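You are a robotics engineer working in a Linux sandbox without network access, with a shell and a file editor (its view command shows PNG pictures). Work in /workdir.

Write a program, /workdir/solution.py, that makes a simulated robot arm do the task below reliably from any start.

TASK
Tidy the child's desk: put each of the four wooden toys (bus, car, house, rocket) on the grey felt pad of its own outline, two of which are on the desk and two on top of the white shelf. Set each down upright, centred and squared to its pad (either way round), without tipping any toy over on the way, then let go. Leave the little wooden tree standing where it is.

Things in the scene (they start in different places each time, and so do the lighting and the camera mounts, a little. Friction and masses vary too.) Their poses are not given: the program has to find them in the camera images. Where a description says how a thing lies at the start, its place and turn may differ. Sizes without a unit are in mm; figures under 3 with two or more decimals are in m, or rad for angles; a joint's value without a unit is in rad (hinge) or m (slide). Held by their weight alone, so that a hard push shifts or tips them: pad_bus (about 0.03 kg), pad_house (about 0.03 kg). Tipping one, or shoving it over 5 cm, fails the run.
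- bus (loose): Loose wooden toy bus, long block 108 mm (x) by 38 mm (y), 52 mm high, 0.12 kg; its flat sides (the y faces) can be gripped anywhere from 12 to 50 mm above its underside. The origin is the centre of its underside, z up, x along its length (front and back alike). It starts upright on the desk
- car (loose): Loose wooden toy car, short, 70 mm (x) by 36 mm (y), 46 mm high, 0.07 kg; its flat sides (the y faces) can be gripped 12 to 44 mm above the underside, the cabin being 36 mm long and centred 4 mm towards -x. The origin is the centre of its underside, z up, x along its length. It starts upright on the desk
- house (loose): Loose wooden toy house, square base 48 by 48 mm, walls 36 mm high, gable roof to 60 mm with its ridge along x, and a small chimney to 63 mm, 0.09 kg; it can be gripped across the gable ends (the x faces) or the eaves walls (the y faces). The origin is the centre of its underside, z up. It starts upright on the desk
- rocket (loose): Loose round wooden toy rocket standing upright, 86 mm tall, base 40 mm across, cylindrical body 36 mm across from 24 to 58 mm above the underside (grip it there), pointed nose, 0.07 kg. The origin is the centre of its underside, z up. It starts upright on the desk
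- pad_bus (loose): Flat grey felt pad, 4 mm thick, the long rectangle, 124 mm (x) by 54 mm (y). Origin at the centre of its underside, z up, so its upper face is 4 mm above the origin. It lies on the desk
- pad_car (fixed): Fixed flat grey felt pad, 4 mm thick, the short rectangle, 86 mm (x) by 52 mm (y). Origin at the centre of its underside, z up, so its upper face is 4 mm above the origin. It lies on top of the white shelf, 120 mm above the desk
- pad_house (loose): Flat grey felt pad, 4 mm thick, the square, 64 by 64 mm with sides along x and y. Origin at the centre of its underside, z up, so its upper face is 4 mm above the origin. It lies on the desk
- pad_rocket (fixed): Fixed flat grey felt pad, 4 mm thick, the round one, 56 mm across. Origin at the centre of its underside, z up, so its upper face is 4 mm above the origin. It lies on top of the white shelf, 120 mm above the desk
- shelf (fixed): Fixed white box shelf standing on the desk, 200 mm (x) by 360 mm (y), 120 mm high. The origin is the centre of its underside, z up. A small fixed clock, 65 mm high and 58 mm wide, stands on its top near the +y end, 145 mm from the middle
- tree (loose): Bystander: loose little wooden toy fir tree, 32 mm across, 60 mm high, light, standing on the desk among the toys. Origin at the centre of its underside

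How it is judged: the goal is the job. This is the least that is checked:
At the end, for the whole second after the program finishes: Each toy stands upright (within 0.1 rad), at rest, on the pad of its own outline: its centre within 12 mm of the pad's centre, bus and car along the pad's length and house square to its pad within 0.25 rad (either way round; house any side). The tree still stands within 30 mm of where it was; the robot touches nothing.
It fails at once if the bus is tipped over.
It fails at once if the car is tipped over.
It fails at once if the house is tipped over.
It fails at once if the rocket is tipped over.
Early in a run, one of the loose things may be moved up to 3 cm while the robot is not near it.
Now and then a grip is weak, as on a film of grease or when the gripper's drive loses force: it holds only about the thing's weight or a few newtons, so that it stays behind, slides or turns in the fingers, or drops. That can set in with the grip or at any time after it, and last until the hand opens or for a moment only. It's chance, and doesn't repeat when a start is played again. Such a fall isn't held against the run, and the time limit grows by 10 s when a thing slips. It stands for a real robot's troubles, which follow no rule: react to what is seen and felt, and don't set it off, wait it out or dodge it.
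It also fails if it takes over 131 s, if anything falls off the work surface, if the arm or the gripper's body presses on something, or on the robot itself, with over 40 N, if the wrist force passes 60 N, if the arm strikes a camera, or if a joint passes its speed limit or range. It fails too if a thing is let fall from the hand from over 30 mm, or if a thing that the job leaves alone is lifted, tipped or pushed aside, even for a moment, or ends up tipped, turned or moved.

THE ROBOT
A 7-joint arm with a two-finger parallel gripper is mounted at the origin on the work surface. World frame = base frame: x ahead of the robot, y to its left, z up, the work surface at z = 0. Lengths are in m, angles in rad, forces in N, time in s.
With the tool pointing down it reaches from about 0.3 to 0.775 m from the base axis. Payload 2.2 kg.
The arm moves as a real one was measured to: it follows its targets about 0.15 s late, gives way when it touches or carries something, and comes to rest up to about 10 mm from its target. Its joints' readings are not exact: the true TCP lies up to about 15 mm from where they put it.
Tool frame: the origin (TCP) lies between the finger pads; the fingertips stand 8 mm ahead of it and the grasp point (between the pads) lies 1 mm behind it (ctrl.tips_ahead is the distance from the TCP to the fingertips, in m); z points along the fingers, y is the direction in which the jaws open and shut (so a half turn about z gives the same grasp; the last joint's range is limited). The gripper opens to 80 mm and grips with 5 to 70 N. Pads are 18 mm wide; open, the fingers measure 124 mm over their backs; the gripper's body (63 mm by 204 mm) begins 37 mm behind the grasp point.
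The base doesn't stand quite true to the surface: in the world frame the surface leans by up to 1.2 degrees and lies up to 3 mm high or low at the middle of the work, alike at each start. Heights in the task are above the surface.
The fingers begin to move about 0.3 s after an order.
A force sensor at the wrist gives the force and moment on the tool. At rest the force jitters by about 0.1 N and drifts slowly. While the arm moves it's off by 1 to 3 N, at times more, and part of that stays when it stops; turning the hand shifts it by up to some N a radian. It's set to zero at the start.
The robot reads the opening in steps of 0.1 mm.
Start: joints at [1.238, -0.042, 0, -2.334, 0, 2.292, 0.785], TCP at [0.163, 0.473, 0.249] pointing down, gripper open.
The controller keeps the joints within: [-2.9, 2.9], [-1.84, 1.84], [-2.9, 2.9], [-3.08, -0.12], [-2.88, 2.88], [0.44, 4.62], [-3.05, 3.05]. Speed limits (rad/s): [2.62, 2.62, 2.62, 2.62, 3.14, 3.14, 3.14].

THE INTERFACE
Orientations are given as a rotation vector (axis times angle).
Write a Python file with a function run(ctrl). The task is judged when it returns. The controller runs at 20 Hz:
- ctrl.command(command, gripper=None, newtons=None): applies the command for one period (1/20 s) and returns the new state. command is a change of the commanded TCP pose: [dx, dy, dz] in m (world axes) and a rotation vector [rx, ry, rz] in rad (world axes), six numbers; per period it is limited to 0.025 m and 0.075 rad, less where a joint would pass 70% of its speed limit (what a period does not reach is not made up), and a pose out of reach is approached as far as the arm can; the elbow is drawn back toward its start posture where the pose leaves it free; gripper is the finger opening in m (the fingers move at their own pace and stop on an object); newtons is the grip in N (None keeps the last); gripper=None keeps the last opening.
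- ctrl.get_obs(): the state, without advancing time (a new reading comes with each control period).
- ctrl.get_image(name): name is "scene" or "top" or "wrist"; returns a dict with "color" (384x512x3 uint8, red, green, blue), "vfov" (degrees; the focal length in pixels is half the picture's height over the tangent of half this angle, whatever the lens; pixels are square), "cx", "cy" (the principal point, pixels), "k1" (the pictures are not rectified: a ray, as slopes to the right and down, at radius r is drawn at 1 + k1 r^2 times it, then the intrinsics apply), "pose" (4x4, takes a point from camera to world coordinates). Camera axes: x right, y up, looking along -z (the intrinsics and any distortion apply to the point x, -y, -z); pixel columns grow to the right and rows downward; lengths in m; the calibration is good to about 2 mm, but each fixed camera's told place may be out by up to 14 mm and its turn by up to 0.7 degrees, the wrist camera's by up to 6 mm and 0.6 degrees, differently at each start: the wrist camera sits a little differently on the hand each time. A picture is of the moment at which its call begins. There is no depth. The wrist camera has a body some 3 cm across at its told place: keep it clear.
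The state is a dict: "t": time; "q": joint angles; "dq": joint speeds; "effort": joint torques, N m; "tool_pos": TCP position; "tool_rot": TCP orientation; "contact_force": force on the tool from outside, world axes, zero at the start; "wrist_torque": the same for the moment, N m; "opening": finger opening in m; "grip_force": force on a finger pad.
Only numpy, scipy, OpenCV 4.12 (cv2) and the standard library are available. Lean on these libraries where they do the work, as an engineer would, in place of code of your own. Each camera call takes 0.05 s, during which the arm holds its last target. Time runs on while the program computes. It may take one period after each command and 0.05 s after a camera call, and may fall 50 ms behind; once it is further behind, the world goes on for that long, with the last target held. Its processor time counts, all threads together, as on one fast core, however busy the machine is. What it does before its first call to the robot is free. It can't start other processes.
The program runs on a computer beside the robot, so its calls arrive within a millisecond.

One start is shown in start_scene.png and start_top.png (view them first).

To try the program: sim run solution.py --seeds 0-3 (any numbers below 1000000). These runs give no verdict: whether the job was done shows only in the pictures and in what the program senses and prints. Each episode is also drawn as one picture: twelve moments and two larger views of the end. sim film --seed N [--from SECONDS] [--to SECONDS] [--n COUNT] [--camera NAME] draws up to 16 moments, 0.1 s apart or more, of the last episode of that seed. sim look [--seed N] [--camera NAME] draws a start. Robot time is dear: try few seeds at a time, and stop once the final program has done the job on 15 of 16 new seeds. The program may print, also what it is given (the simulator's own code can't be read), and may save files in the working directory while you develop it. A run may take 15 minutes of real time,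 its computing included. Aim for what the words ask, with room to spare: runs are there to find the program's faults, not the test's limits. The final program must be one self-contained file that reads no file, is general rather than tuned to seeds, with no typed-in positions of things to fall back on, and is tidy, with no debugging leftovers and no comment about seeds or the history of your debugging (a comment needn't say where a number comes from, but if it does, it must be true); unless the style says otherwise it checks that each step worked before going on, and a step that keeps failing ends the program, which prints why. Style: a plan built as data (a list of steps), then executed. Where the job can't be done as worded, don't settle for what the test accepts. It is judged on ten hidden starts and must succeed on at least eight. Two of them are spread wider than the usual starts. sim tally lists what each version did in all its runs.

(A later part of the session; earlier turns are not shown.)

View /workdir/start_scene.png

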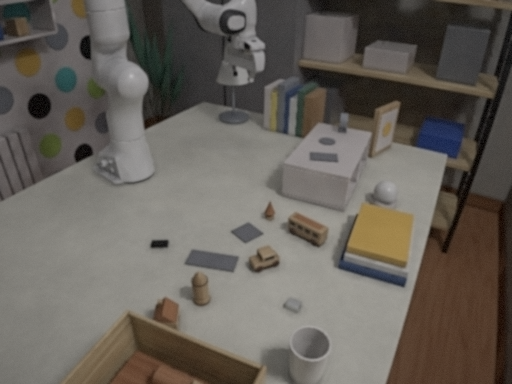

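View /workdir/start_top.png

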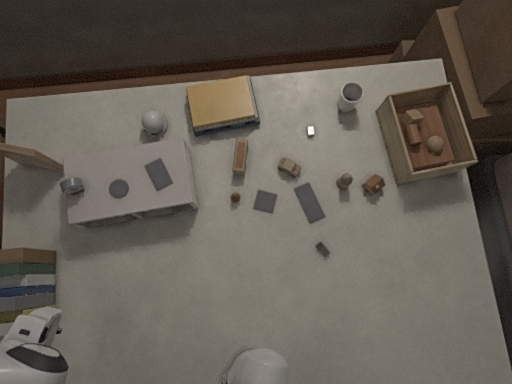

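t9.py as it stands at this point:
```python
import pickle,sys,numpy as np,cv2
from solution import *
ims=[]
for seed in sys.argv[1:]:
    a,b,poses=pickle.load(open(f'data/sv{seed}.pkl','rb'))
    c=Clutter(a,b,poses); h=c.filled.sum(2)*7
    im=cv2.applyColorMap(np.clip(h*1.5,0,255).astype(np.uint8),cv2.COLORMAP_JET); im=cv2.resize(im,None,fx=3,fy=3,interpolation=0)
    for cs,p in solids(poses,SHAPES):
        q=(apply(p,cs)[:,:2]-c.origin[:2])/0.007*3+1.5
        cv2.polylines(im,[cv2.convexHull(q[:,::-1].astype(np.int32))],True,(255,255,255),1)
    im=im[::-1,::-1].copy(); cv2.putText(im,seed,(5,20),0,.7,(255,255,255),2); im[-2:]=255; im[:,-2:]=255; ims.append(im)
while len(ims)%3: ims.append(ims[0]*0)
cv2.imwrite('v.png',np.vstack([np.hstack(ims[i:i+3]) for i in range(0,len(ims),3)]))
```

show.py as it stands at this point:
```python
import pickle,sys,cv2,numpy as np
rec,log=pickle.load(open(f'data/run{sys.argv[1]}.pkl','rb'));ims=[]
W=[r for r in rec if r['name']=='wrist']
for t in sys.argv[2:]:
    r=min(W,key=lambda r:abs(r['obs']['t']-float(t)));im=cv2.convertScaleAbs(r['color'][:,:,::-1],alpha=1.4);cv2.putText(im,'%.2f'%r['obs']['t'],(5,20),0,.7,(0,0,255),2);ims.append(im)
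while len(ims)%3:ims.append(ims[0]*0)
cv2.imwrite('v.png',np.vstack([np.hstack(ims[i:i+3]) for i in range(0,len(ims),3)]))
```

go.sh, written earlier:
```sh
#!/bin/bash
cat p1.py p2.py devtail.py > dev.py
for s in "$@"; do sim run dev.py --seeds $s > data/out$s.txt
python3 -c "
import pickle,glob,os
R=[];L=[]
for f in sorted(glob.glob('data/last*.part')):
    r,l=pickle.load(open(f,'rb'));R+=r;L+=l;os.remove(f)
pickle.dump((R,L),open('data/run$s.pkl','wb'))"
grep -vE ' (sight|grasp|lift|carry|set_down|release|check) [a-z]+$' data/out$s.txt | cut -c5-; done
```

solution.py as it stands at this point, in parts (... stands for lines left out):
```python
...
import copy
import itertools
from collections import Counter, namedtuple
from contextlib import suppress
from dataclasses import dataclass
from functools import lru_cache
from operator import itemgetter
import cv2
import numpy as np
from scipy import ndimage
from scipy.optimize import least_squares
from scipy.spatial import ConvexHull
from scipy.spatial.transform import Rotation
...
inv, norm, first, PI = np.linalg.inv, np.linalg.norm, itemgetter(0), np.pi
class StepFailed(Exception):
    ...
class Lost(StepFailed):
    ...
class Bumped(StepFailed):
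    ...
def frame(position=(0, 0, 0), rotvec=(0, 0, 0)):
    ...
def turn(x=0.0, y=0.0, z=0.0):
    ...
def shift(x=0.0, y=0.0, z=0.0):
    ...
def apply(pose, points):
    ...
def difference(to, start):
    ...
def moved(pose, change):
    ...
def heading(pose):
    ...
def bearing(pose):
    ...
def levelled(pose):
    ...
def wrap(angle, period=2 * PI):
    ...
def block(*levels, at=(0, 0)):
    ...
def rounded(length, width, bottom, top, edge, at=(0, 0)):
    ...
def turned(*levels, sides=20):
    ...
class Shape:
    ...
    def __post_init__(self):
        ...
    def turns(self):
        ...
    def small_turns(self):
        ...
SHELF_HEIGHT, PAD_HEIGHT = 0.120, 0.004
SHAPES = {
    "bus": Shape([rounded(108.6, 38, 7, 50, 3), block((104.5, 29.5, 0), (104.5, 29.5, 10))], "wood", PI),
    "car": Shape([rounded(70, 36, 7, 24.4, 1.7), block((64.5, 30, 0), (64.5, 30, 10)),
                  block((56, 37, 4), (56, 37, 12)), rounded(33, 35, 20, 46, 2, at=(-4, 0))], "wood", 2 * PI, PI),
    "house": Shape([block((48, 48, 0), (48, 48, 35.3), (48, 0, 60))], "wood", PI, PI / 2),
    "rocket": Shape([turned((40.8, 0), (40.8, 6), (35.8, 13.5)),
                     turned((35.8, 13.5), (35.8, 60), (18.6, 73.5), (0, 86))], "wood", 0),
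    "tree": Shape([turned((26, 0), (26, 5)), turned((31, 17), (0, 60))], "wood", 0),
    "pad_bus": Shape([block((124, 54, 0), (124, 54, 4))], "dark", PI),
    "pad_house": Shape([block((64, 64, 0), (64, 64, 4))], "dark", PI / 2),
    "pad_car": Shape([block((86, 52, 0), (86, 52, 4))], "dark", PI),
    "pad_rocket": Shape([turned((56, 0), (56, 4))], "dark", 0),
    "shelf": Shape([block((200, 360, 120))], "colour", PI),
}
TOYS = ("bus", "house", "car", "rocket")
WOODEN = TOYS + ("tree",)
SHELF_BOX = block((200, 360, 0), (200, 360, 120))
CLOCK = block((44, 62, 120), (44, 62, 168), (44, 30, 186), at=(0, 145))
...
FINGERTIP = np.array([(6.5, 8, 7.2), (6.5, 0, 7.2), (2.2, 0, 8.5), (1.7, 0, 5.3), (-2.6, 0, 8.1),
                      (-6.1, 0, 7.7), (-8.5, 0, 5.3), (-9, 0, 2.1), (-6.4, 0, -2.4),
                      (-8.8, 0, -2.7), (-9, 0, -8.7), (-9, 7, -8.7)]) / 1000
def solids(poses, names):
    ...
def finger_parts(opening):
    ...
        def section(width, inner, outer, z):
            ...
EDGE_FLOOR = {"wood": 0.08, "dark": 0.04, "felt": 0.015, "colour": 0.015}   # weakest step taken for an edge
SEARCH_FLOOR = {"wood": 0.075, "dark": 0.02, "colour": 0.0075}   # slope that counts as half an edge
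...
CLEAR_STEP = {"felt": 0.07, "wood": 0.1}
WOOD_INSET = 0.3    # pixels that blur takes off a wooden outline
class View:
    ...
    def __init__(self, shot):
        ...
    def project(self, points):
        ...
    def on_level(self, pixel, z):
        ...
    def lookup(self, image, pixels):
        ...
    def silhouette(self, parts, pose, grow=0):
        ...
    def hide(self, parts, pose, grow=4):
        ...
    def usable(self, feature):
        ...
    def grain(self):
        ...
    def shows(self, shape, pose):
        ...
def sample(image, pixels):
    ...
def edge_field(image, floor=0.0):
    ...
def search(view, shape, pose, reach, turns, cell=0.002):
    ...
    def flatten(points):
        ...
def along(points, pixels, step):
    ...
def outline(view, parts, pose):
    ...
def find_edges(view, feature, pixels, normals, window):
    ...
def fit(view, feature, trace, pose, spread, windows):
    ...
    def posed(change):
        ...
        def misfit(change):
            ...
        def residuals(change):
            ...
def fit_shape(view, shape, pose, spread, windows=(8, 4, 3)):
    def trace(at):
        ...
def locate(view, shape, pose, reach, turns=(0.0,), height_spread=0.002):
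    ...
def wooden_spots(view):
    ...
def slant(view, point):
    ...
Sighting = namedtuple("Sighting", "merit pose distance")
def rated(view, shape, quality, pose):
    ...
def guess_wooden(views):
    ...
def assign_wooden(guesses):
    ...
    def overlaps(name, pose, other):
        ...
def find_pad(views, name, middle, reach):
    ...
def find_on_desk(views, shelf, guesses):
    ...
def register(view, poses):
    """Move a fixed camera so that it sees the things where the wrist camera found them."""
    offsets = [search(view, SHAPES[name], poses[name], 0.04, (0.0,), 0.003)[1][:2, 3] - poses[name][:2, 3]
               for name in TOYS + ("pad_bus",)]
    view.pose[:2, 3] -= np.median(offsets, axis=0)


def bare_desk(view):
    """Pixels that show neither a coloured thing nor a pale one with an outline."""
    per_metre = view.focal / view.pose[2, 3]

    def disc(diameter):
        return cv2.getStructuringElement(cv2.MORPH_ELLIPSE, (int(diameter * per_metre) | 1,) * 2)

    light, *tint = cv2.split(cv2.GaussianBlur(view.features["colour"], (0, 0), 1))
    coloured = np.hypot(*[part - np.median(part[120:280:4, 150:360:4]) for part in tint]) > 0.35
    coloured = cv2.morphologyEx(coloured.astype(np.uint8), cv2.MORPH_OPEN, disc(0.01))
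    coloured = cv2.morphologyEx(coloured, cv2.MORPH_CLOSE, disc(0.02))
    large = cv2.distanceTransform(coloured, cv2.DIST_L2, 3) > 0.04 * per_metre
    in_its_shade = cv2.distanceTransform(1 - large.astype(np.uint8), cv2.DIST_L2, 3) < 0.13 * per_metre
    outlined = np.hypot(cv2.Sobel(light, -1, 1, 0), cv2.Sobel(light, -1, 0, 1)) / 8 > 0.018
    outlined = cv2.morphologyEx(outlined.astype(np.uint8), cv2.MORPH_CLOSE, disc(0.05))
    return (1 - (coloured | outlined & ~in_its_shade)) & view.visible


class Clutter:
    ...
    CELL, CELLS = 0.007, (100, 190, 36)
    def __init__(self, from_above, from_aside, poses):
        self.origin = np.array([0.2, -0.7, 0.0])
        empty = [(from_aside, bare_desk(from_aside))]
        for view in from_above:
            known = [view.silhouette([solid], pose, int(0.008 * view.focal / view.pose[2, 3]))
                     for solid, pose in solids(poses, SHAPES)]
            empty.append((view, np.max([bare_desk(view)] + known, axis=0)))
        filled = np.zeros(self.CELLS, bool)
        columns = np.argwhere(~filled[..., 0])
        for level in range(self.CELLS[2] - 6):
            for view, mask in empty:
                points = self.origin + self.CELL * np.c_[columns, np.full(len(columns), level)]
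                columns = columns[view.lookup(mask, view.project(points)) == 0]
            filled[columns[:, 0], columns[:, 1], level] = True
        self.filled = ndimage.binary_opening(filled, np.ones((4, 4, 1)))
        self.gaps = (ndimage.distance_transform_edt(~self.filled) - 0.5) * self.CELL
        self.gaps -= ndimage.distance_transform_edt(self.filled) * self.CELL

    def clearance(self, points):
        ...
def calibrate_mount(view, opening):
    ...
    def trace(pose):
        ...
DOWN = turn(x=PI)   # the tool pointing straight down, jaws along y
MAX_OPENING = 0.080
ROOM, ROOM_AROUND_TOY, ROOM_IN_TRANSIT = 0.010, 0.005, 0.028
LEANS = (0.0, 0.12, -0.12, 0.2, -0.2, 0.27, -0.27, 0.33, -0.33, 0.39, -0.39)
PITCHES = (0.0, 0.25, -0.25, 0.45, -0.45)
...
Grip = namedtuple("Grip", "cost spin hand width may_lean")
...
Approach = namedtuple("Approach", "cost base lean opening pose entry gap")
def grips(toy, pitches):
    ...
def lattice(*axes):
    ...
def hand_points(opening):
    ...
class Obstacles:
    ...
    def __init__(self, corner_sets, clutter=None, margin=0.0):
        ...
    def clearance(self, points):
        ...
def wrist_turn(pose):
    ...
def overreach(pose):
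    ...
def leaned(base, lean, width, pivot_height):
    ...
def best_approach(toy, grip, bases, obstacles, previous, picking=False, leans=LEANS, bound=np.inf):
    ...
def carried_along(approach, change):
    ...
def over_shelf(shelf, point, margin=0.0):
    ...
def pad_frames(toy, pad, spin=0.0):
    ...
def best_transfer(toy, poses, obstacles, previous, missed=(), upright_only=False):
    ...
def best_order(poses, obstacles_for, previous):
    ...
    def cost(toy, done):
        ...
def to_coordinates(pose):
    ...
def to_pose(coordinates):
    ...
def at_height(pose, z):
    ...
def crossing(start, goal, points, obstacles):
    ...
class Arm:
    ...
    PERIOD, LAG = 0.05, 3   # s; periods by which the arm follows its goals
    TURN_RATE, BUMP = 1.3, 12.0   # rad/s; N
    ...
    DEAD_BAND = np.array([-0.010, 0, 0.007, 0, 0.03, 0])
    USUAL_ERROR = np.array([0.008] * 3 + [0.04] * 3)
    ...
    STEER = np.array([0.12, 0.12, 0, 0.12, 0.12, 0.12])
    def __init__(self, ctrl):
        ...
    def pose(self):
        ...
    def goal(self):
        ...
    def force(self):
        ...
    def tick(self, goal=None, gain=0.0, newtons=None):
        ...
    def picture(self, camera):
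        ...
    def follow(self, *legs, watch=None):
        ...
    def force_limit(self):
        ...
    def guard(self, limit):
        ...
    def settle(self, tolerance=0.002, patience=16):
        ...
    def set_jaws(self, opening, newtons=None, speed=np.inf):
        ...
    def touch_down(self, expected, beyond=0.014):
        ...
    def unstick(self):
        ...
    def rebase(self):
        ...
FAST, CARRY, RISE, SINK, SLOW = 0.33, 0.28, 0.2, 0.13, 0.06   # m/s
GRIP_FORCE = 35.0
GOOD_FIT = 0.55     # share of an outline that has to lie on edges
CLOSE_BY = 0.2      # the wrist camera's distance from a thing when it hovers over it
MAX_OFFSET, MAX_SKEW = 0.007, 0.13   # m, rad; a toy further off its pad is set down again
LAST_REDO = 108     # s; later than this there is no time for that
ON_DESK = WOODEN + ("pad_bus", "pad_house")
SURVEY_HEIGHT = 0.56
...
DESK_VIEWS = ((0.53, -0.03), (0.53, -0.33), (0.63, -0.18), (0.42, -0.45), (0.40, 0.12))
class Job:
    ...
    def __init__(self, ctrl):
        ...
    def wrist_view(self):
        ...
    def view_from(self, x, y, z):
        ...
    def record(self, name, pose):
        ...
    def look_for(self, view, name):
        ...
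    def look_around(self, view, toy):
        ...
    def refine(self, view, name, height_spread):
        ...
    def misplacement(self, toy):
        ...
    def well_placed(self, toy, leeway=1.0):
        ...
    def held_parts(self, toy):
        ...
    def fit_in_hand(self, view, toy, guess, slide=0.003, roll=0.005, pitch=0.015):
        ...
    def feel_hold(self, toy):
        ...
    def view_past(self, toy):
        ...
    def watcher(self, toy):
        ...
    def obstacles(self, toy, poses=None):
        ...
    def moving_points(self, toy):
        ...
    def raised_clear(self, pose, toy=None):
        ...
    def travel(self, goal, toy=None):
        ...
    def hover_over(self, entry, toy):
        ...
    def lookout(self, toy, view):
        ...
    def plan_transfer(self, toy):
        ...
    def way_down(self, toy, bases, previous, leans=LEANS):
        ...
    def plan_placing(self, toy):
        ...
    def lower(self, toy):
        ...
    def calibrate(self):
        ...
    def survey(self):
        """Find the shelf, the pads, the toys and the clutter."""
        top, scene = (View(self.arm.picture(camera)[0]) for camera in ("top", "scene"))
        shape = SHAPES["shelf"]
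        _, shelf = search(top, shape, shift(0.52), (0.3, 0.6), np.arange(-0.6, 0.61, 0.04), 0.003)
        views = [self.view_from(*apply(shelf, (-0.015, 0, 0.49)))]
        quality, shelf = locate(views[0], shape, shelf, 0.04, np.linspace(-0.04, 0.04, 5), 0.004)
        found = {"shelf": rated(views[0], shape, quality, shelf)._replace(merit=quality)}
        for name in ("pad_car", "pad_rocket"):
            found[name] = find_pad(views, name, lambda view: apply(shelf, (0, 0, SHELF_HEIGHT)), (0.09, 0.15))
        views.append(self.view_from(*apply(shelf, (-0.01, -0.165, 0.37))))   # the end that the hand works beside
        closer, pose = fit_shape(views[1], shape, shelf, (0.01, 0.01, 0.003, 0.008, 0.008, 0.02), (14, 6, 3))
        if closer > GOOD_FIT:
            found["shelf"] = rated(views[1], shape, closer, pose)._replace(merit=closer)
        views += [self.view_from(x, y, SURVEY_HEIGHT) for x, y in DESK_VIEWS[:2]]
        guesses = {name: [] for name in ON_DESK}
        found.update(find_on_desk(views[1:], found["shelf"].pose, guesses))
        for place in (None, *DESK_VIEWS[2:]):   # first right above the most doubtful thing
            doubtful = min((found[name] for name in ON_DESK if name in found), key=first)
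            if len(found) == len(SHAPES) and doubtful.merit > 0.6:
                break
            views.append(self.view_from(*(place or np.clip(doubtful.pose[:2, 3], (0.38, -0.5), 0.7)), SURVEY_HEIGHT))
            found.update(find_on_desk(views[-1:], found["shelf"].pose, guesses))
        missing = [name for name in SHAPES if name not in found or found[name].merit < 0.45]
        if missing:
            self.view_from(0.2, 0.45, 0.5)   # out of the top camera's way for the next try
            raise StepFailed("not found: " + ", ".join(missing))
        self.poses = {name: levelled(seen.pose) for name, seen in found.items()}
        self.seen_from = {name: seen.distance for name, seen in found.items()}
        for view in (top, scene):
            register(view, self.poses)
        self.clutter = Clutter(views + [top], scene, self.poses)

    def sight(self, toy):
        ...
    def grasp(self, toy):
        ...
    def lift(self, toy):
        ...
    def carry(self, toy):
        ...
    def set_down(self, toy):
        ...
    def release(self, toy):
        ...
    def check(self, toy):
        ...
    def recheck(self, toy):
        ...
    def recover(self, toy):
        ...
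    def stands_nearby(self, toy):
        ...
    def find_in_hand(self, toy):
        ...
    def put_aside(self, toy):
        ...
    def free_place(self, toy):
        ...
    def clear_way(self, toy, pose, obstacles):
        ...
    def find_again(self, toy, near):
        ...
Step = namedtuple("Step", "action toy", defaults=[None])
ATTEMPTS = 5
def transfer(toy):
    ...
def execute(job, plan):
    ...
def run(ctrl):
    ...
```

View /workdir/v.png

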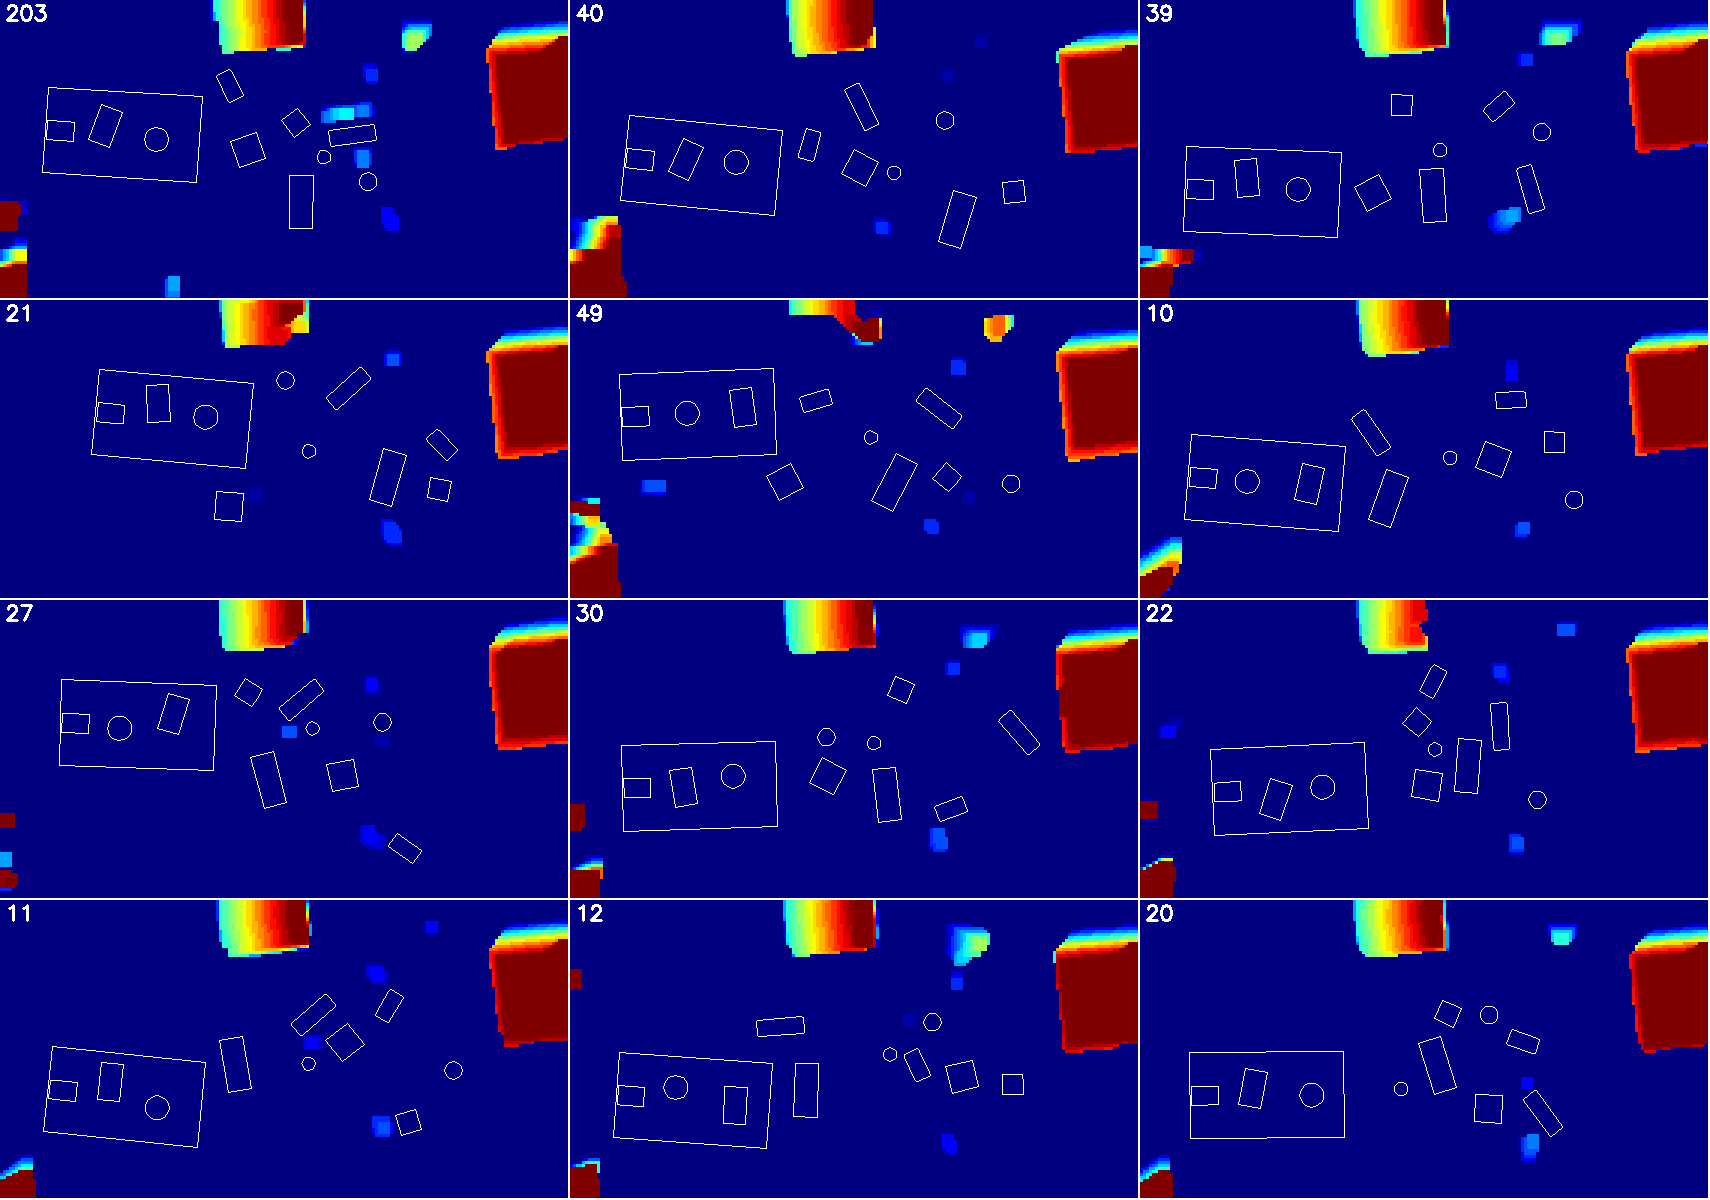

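```bash
cd /workdir && python3 - <<'EOF'
s=open('src.py').read()
def rep(a,b):
    global s
    assert s.count(a)==1,(a,s.count(a))
    s=s.replace(a,b)
rep('''def bare_desk(view):
    """Pixels that show neither a coloured thing nor a pale one with an outline."""
    per_metre = view.focal / view.pose[2, 3]
''','''def bare_desk(view, poses):
    """Masks of the pixels that show no coloured thing and no pale one with an outline, and of the known things."""
    per_metre = view.focal / view.pose[2, 3]
    known = np.max([view.silhouette([solid], pose, int(0.008 * per_metre))
                    for solid, pose in solids(poses, SHAPES)], axis=0)
''')
rep('''    outlined = cv2.morphologyEx(outlined.astype(np.uint8), cv2.MORPH_CLOSE, disc(0.05))
    return (1 - (coloured | outlined & ~in_its_shade)) & view.visible
''','''    outlined = cv2.morphologyEx(outlined & (1 - known), cv2.MORPH_CLOSE, disc(0.05))
    return (1 - (coloured | known | outlined & ~in_its_shade)) & view.visible, known
''')
rep('''        empty = [(from_aside, bare_desk(from_aside))]
        for view in from_above:
            known = [view.silhouette([solid], pose, int(0.008 * view.focal / view.pose[2, 3]))
                     for solid, pose in solids(poses, SHAPES)]
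            empty.append((view, np.max([bare_desk(view)] + known, axis=0)))
''','''        empty = [(from_aside, bare_desk(from_aside, poses)[0])]
        empty += [(view, np.bitwise_or(*bare_desk(view, poses))) for view in from_above]
''')
open('src.py','w').write(s)
EOF
./go.sh; export OPENBLAS_NUM_THREADS=1; python3 t9.py 203 40 39 21 49 10 27 30 22 11 12 20; python3 show.py 49 7 8.5 >/dev/null; cp v.png v49.png; python3 t9.py 203 40 39 21 49 10 27 30 22 11 12 20
```

View /workdir/v.png

View /workdir/looks/top_49.png

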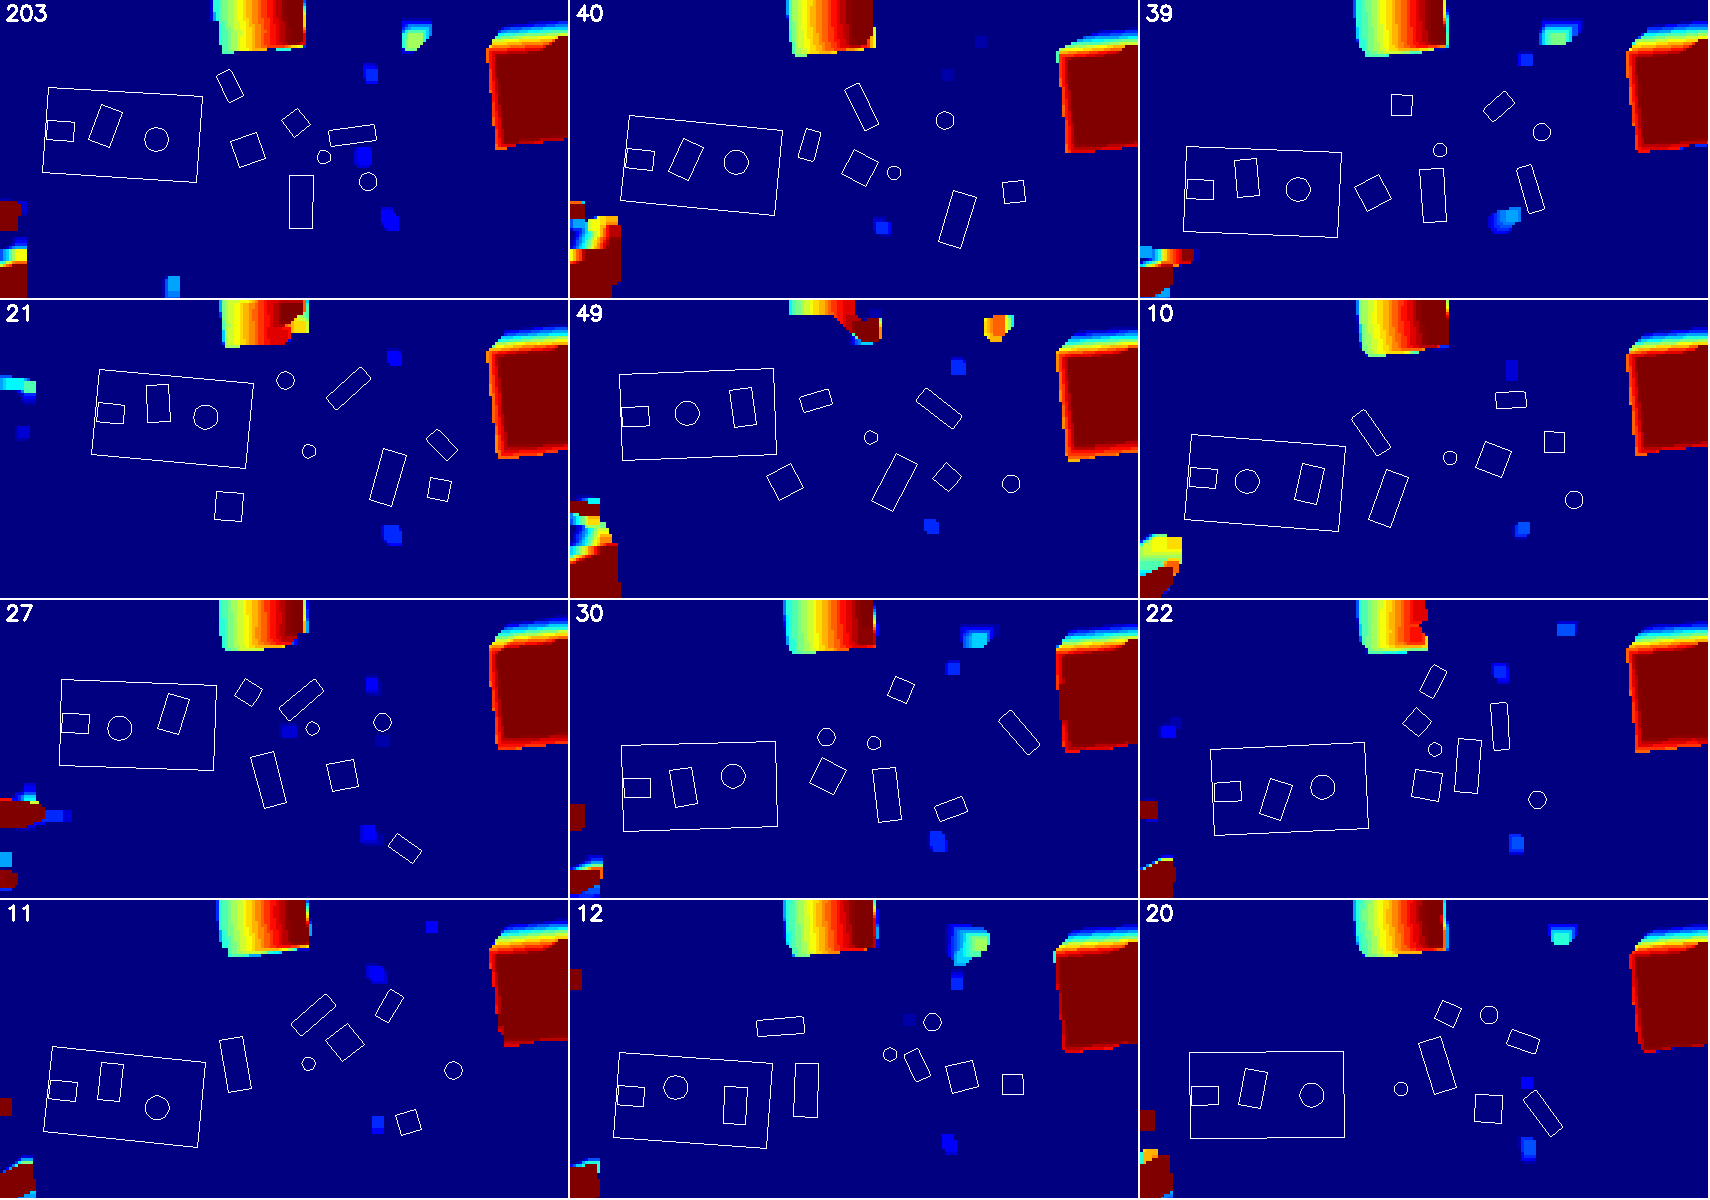

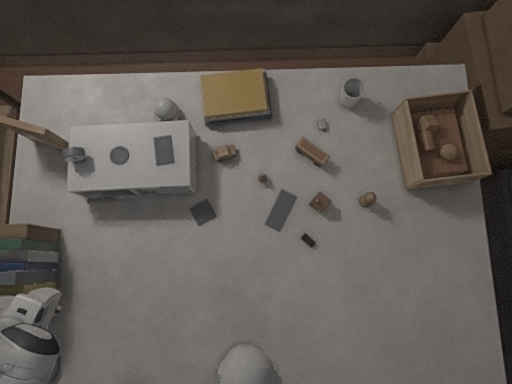

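```bash
cd /workdir && cat > t10.py <<'EOF'
import pickle,sys,numpy as np,cv2
from solution import *
a,b,poses=pickle.load(open(f'data/sv{sys.argv[1]}.pkl','rb'))
ims=[]
for v in a+[b]:
    m,k=bare_desk(v,poses); g=v.features['colour'][...,0]; g=np.clip(np.exp(g)*1.2,0,255)
    im=np.dstack([g*(1-.5*m),g*(1-.5*k),g*(1-.5*m)]).astype(np.uint8); ims.append(im)
cv2.imwrite('v.png',np.vstack([np.hstack(ims[:3]),np.hstack(ims[3:6])]))
EOF
python3 t10.py 49
```

View /workdir/v.png

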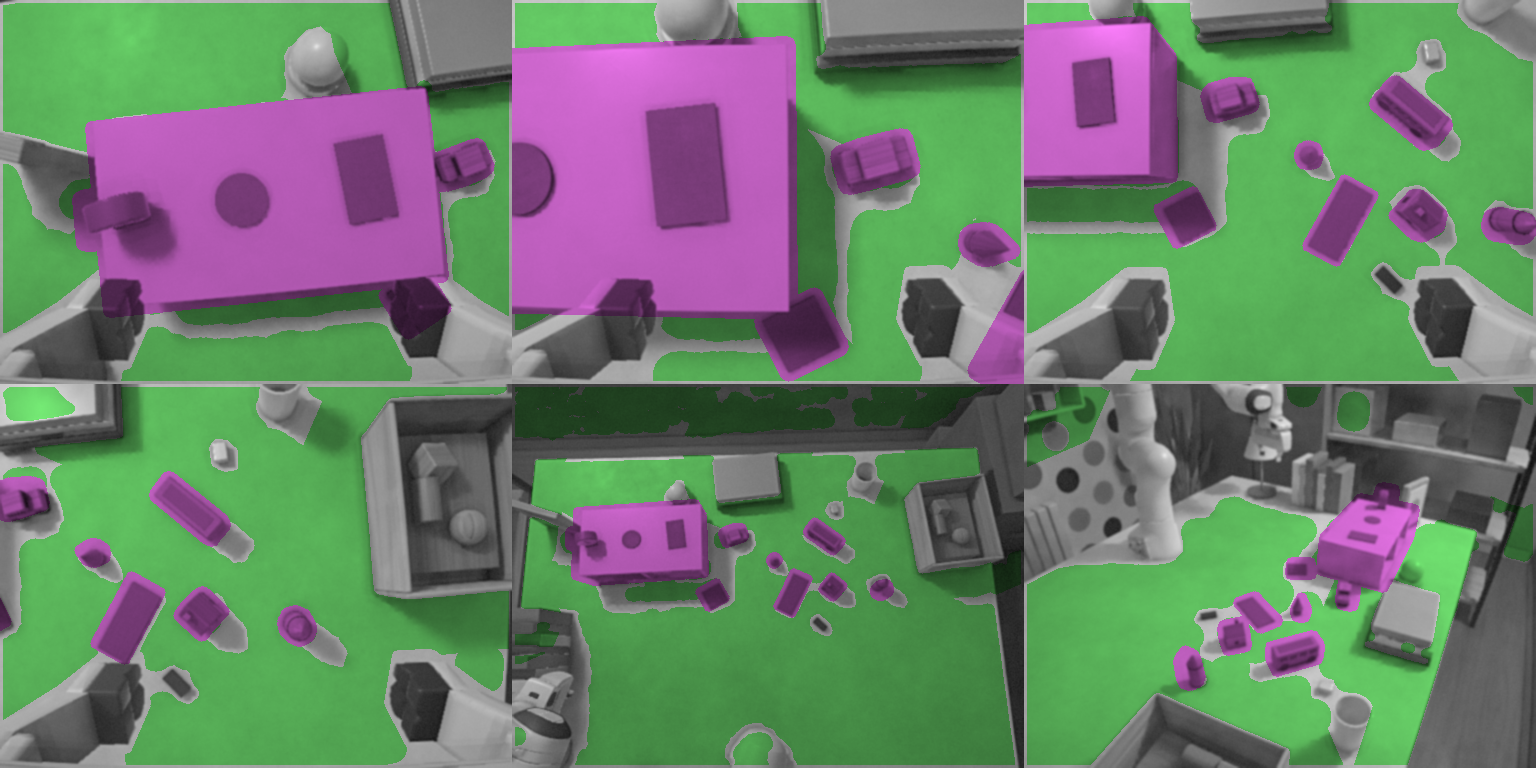

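```bash
cd /workdir && python3 - <<'EOF'
s=open('src.py').read()
def rep(a,b):
    global s
    assert s.count(a)==1,(a,s.count(a))
    s=s.replace(a,b)
rep('''    return (1 - (coloured | known | outlined & ~in_its_shade)) & view.visible, known
''','''    bare = (1 - (coloured | outlined & ~in_its_shade)) & view.visible
    _, patches, sizes, _ = cv2.connectedComponentsWithStats(bare | known)
    glare = sizes[patches, cv2.CC_STAT_AREA] < (0.15 * per_metre) ** 2   # a small island lies on top of something
    return bare & ~glare & (1 - known), known
''')
rep('''            if len(found) == len(SHAPES) and doubtful.merit > 0.6:
                break
''','''            if len(found) == len(SHAPES) and doubtful.merit > (0.5 if place else 0.6):
                break
''')
open('src.py','w').write(s)
EOF
./go.sh; export OPENBLAS_NUM_THREADS=1; python3 t9.py 203 40 39 21 49 10 27 30 22 11 12 20; python3 show.py 40 7 8.5 11 >/dev/null; cp v.png v40.png; python3 t9.py 203 40 39 21 49 10 27 30 22 11 12 20
```

View /workdir/v.png

View /workdir/v40.png

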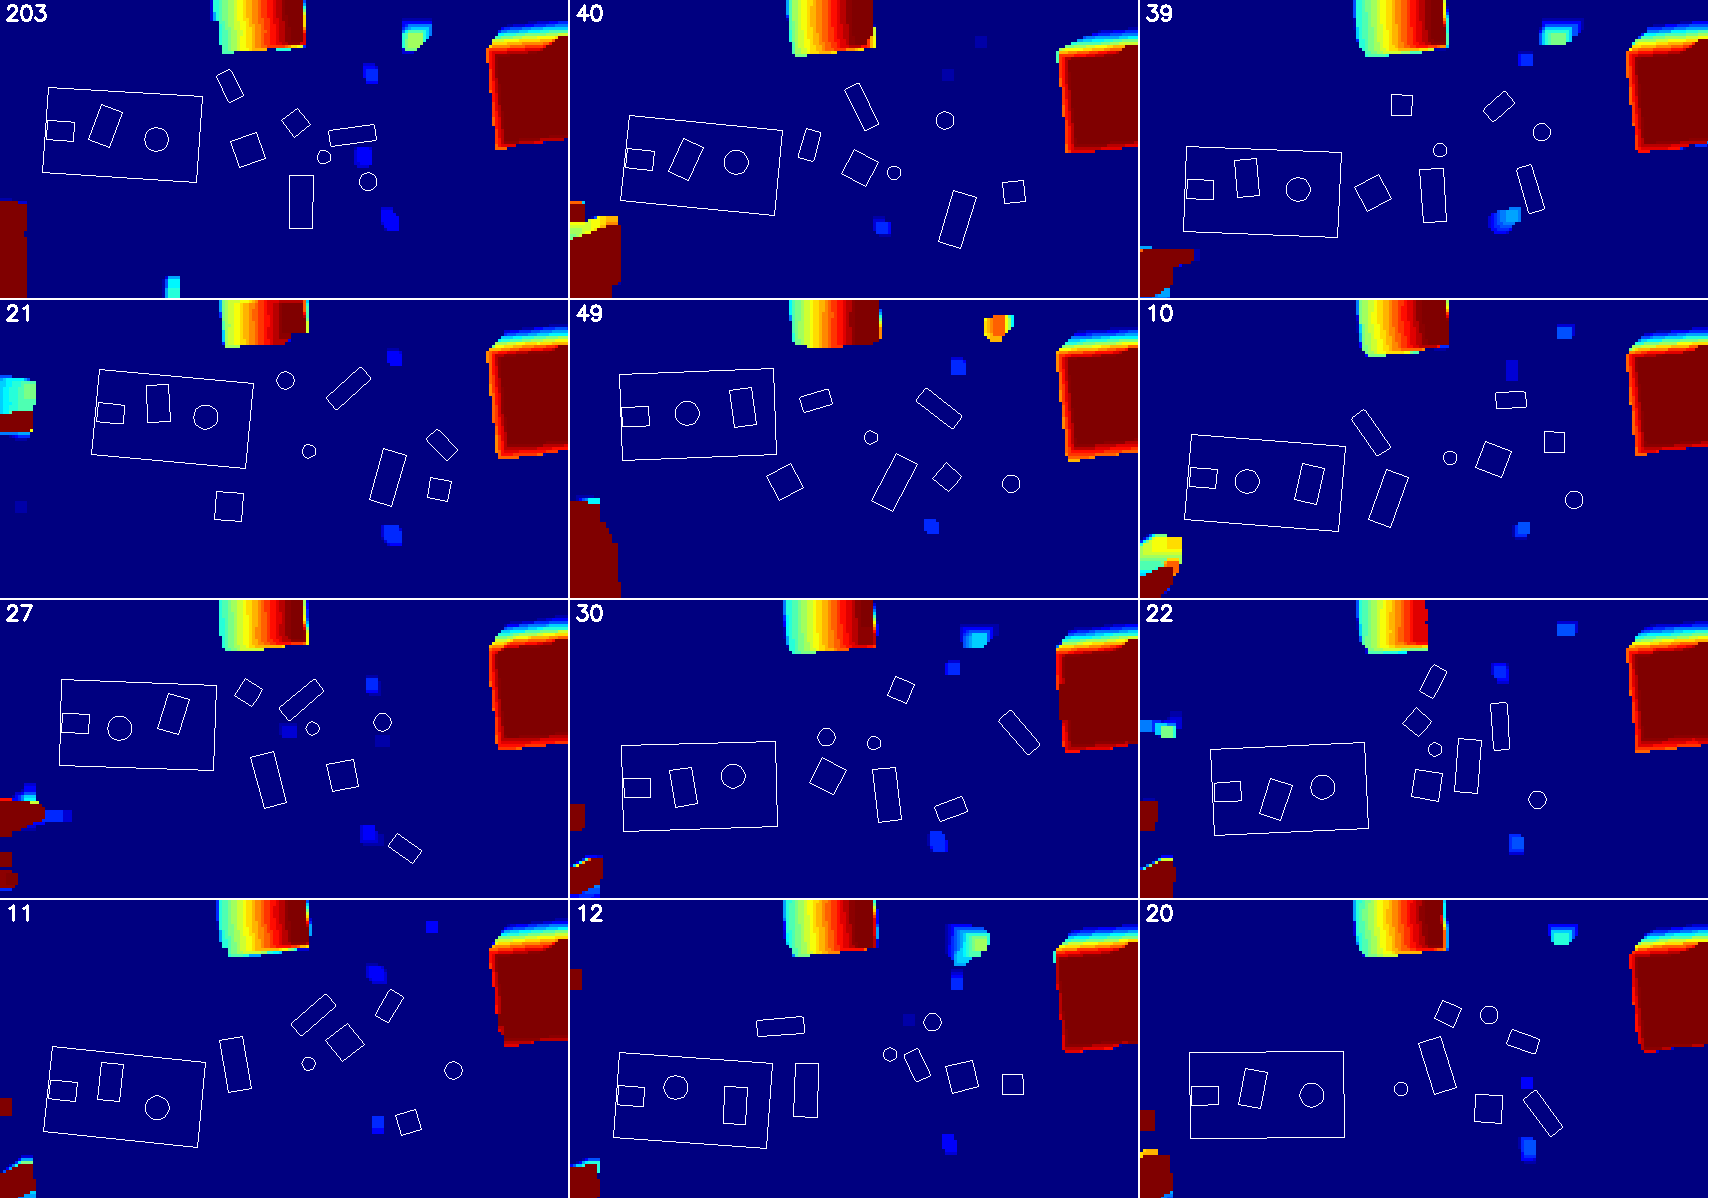

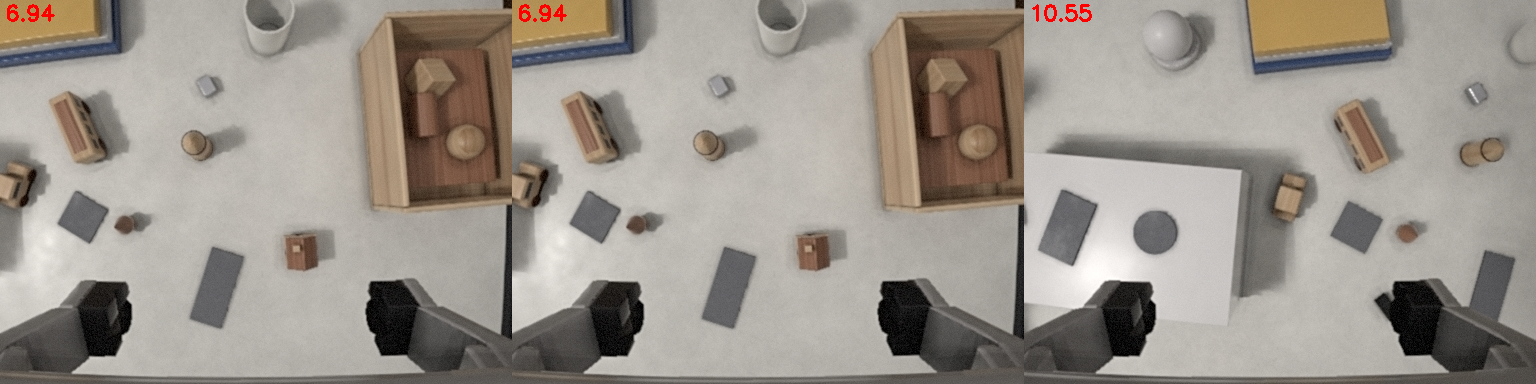

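```bash
cd /workdir && awk 'length>120{print FILENAME": "FNR": "length}' solution.py; md5sum solution.py && sim run solution.py --seeds 300-303 | tee data/final_b.txt
```

```text
bb614fe6ca355c2becc7d386d35c10aa  solution.py
seed 300: ran (76.44 s, 2.59 s of it while the program computed)
  peaks (forces smoothed over 0.04 s; joint_speed as a share of its limit): {'wrist_N': 3.96, 'joint_speed': 0.42}
  printed:
    23 s: the bus stands 3.0 mm and 0.01 rad off its pad
    39 s: the house stands 1.8 mm and 0.01 rad off its pad
    55 s: the car stands 2.8 mm and 0.00 rad off its pad
    71 s: the rocket stands 1.6 mm and 0.00 rad off its pad
    73 s: the bus stands 2.0 mm and 0.02 rad off its pad
    75 s: the house stands 2.9 mm and 0.01 rad off its pad
    All four toys stand on their pads.
seed 301: ran (79.01 s, 3.16 s of it while the program computed)
  peaks (forces smoothed over 0.04 s; joint_speed as a share of its limit): {'wrist_N': 4.76, 'joint_speed': 0.53}
  printed:
    26 s: the bus stands 2.3 mm and 0.00 rad off its pad
    43 s: the house stands 0.6 mm and 0.02 rad off its pad
    58 s: the car stands 2.1 mm and 0.00 rad off its pad
    74 s: the rocket stands 2.6 mm and 0.00 rad off its pad
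    76 s: the bus stands 1.3 mm and 0.01 rad off its pad
    78 s: the house stands 0.8 mm and 0.03 rad off its pad
    All four toys stand on their pads.
seed 302: ran (82.91 s, 2.81 s of it while the program computed)
  peaks (forces smoothed over 0.04 s; joint_speed as a share of its limit): {'wrist_N': 7.57, 'joint_speed': 0.46}
  printed:
    24 s: the bus stands 0.7 mm and 0.02 rad off its pad
    39 s: the house stands 1.2 mm and 0.01 rad off its pad
    55 s: the car stands 1.5 mm and 0.01 rad off its pad
    62 s: lift failed: the grip on the rocket went weak
    78 s: the rocket stands 1.5 mm and 0.00 rad off its pad
    80 s: the bus stands 0.9 mm and 0.02 rad off its pad
    82 s: the house stands 2.7 mm and 0.02 rad off its pad
    All four toys stand on their pads.
seed 303: ran (94.05 s, 4.5 s of it while the program computed)
  peaks (forces smoothed over 0.04 s; joint_speed as a share of its limit): {'wrist_N': 14.51, 'joint_speed': 0.69}
  printed:
    24 s: the house stands 1.0 mm and 0.02 rad off its pad
    29 s: lift failed: the grip on the car went weak
    46 s: the car stands 2.9 mm and 0.03 rad off its pad
    53 s: lift failed: the grip on the rocket went weak
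    70 s: the rocket stands 2.3 mm and 0.00 rad off its pad
    92 s: the bus stands 2.3 mm and 0.04 rad off its pad
    93 s: the house stands 4.8 mm and 0.04 rad off its pad
    All four toys stand on their pads.
seed 300 drawn, picture: /workdir/pics/film_35_300.png
seed 301 drawn, picture: /workdir/pics/film_35_301.png
seed 302 drawn, picture: /workdir/pics/film_35_302.png
seed 303 drawn, picture: /workdir/pics/film_35_303.png
4 run
```

View /workdir/pics/film_35_303.png

```bash
cd /workdir && sim film --seed 303 --from 74 --to 91 --n 16 --camera wrist; sim tally | tail -1
```

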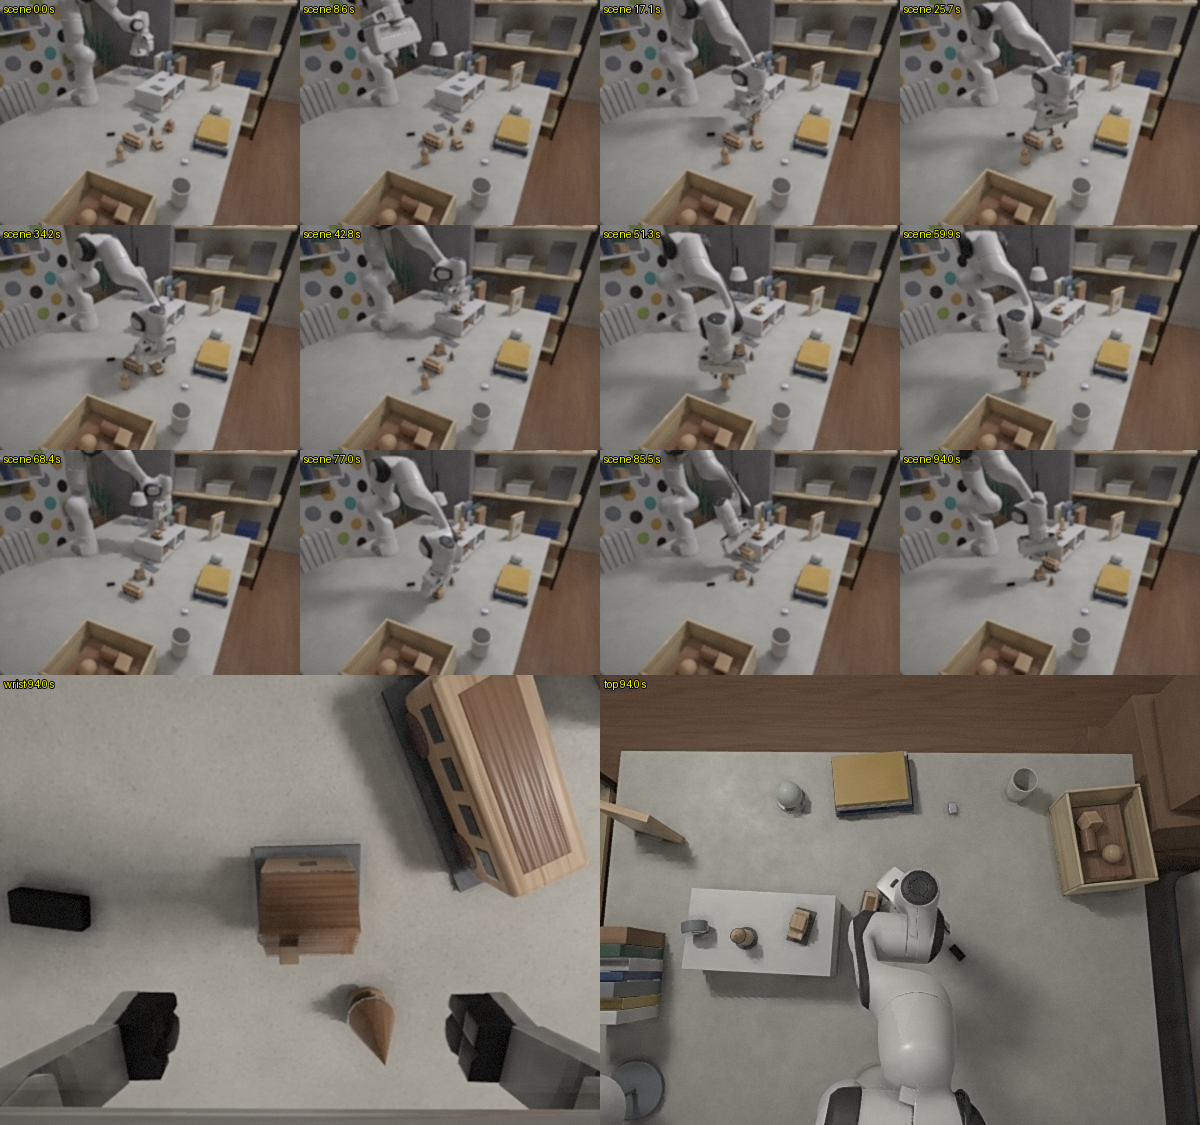

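```text
picture: /workdir/pics/part_4_303.png
version 14, solution.py as it stands: 4 runs, on seeds 300-303; peak wrist force 14 N, highest fall 0 mm, largest shift of a thing to be left alone 0 mm
```

View /workdir/pics/part_4_303.png

```bash
cd /workdir && sim run solution.py --seeds 304-307 | tee data/final_c.txt
```

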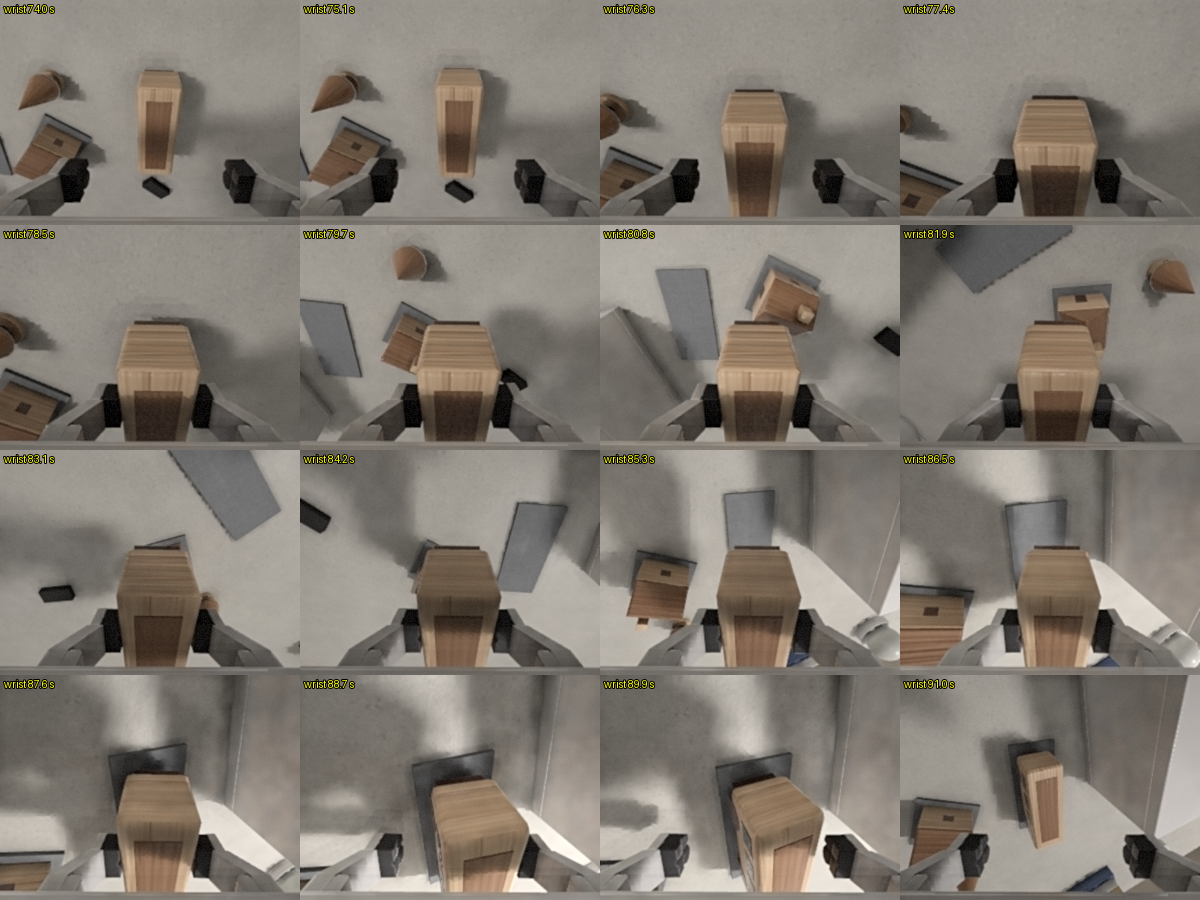

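```text
seed 304: ran (89.78 s, 2.83 s of it while the program computed)
  peaks (forces smoothed over 0.04 s; joint_speed as a share of its limit): {'wrist_N': 3.83, 'joint_speed': 0.59}
  printed:
    17 s: carry failed: the grip on the house went weak
    35 s: the house stands 1.1 mm and 0.00 rad off its pad
    50 s: the bus stands 2.1 mm and 0.00 rad off its pad
    65 s: the car stands 4.4 mm and 0.00 rad off its pad
    71 s: lift failed: the grip on the rocket went weak
    86 s: the rocket stands 1.1 mm and 0.00 rad off its pad
    88 s: the bus stands 2.7 mm and 0.00 rad off its pad
    All four toys stand on their pads.
seed 305: ran (78.27 s, 2.77 s of it while the program computed)
  peaks (forces smoothed over 0.04 s; joint_speed as a share of its limit): {'wrist_N': 6.24, 'joint_speed': 0.71}
  printed:
    26 s: the bus stands 1.9 mm and 0.02 rad off its pad
    41 s: the house stands 2.4 mm and 0.01 rad off its pad
    55 s: the car stands 2.6 mm and 0.02 rad off its pad
    73 s: the rocket stands 1.6 mm and 0.00 rad off its pad
    76 s: the bus stands 2.3 mm and 0.01 rad off its pad
    77 s: the house stands 2.1 mm and 0.00 rad off its pad
    All four toys stand on their pads.
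seed 306: ran (74.86 s, 3.21 s of it while the program computed)
  peaks (forces smoothed over 0.04 s; joint_speed as a share of its limit): {'wrist_N': 6.56, 'joint_speed': 0.63}
  printed:
    23 s: the bus stands 1.2 mm and 0.02 rad off its pad
    37 s: the house stands 1.0 mm and 0.00 rad off its pad
    53 s: the car stands 5.8 mm and 0.03 rad off its pad
    70 s: the rocket stands 1.5 mm and 0.00 rad off its pad
    72 s: the bus stands 1.4 mm and 0.03 rad off its pad
    74 s: the house stands 2.3 mm and 0.03 rad off its pad
    All four toys stand on their pads.
seed 307: ran (5.05 s)
  peaks (forces smoothed over 0.04 s; joint_speed as a share of its limit): {'wrist_N': 1.58, 'joint_speed': 0.11}
  printed:
    1 s: calibrate failed: the fingertips were not found in the wrist picture
    2 s: calibrate failed: the fingertips were not found in the wrist picture
    2 s: calibrate failed: the fingertips were not found in the wrist picture
    3 s: calibrate failed: the fingertips were not found in the wrist picture
    4 s: calibrate failed: the fingertips were not found in the wrist picture
    Stopping after 5 failures: the fingertips were not found in the wrist picture
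seed 304 drawn, picture: /workdir/pics/film_39_304.png
seed 305 drawn, picture: /workdir/pics/film_39_305.png
seed 306 drawn, picture: /workdir/pics/film_39_306.png
seed 307 drawn, picture: /workdir/pics/film_39_307.png
4 run
```

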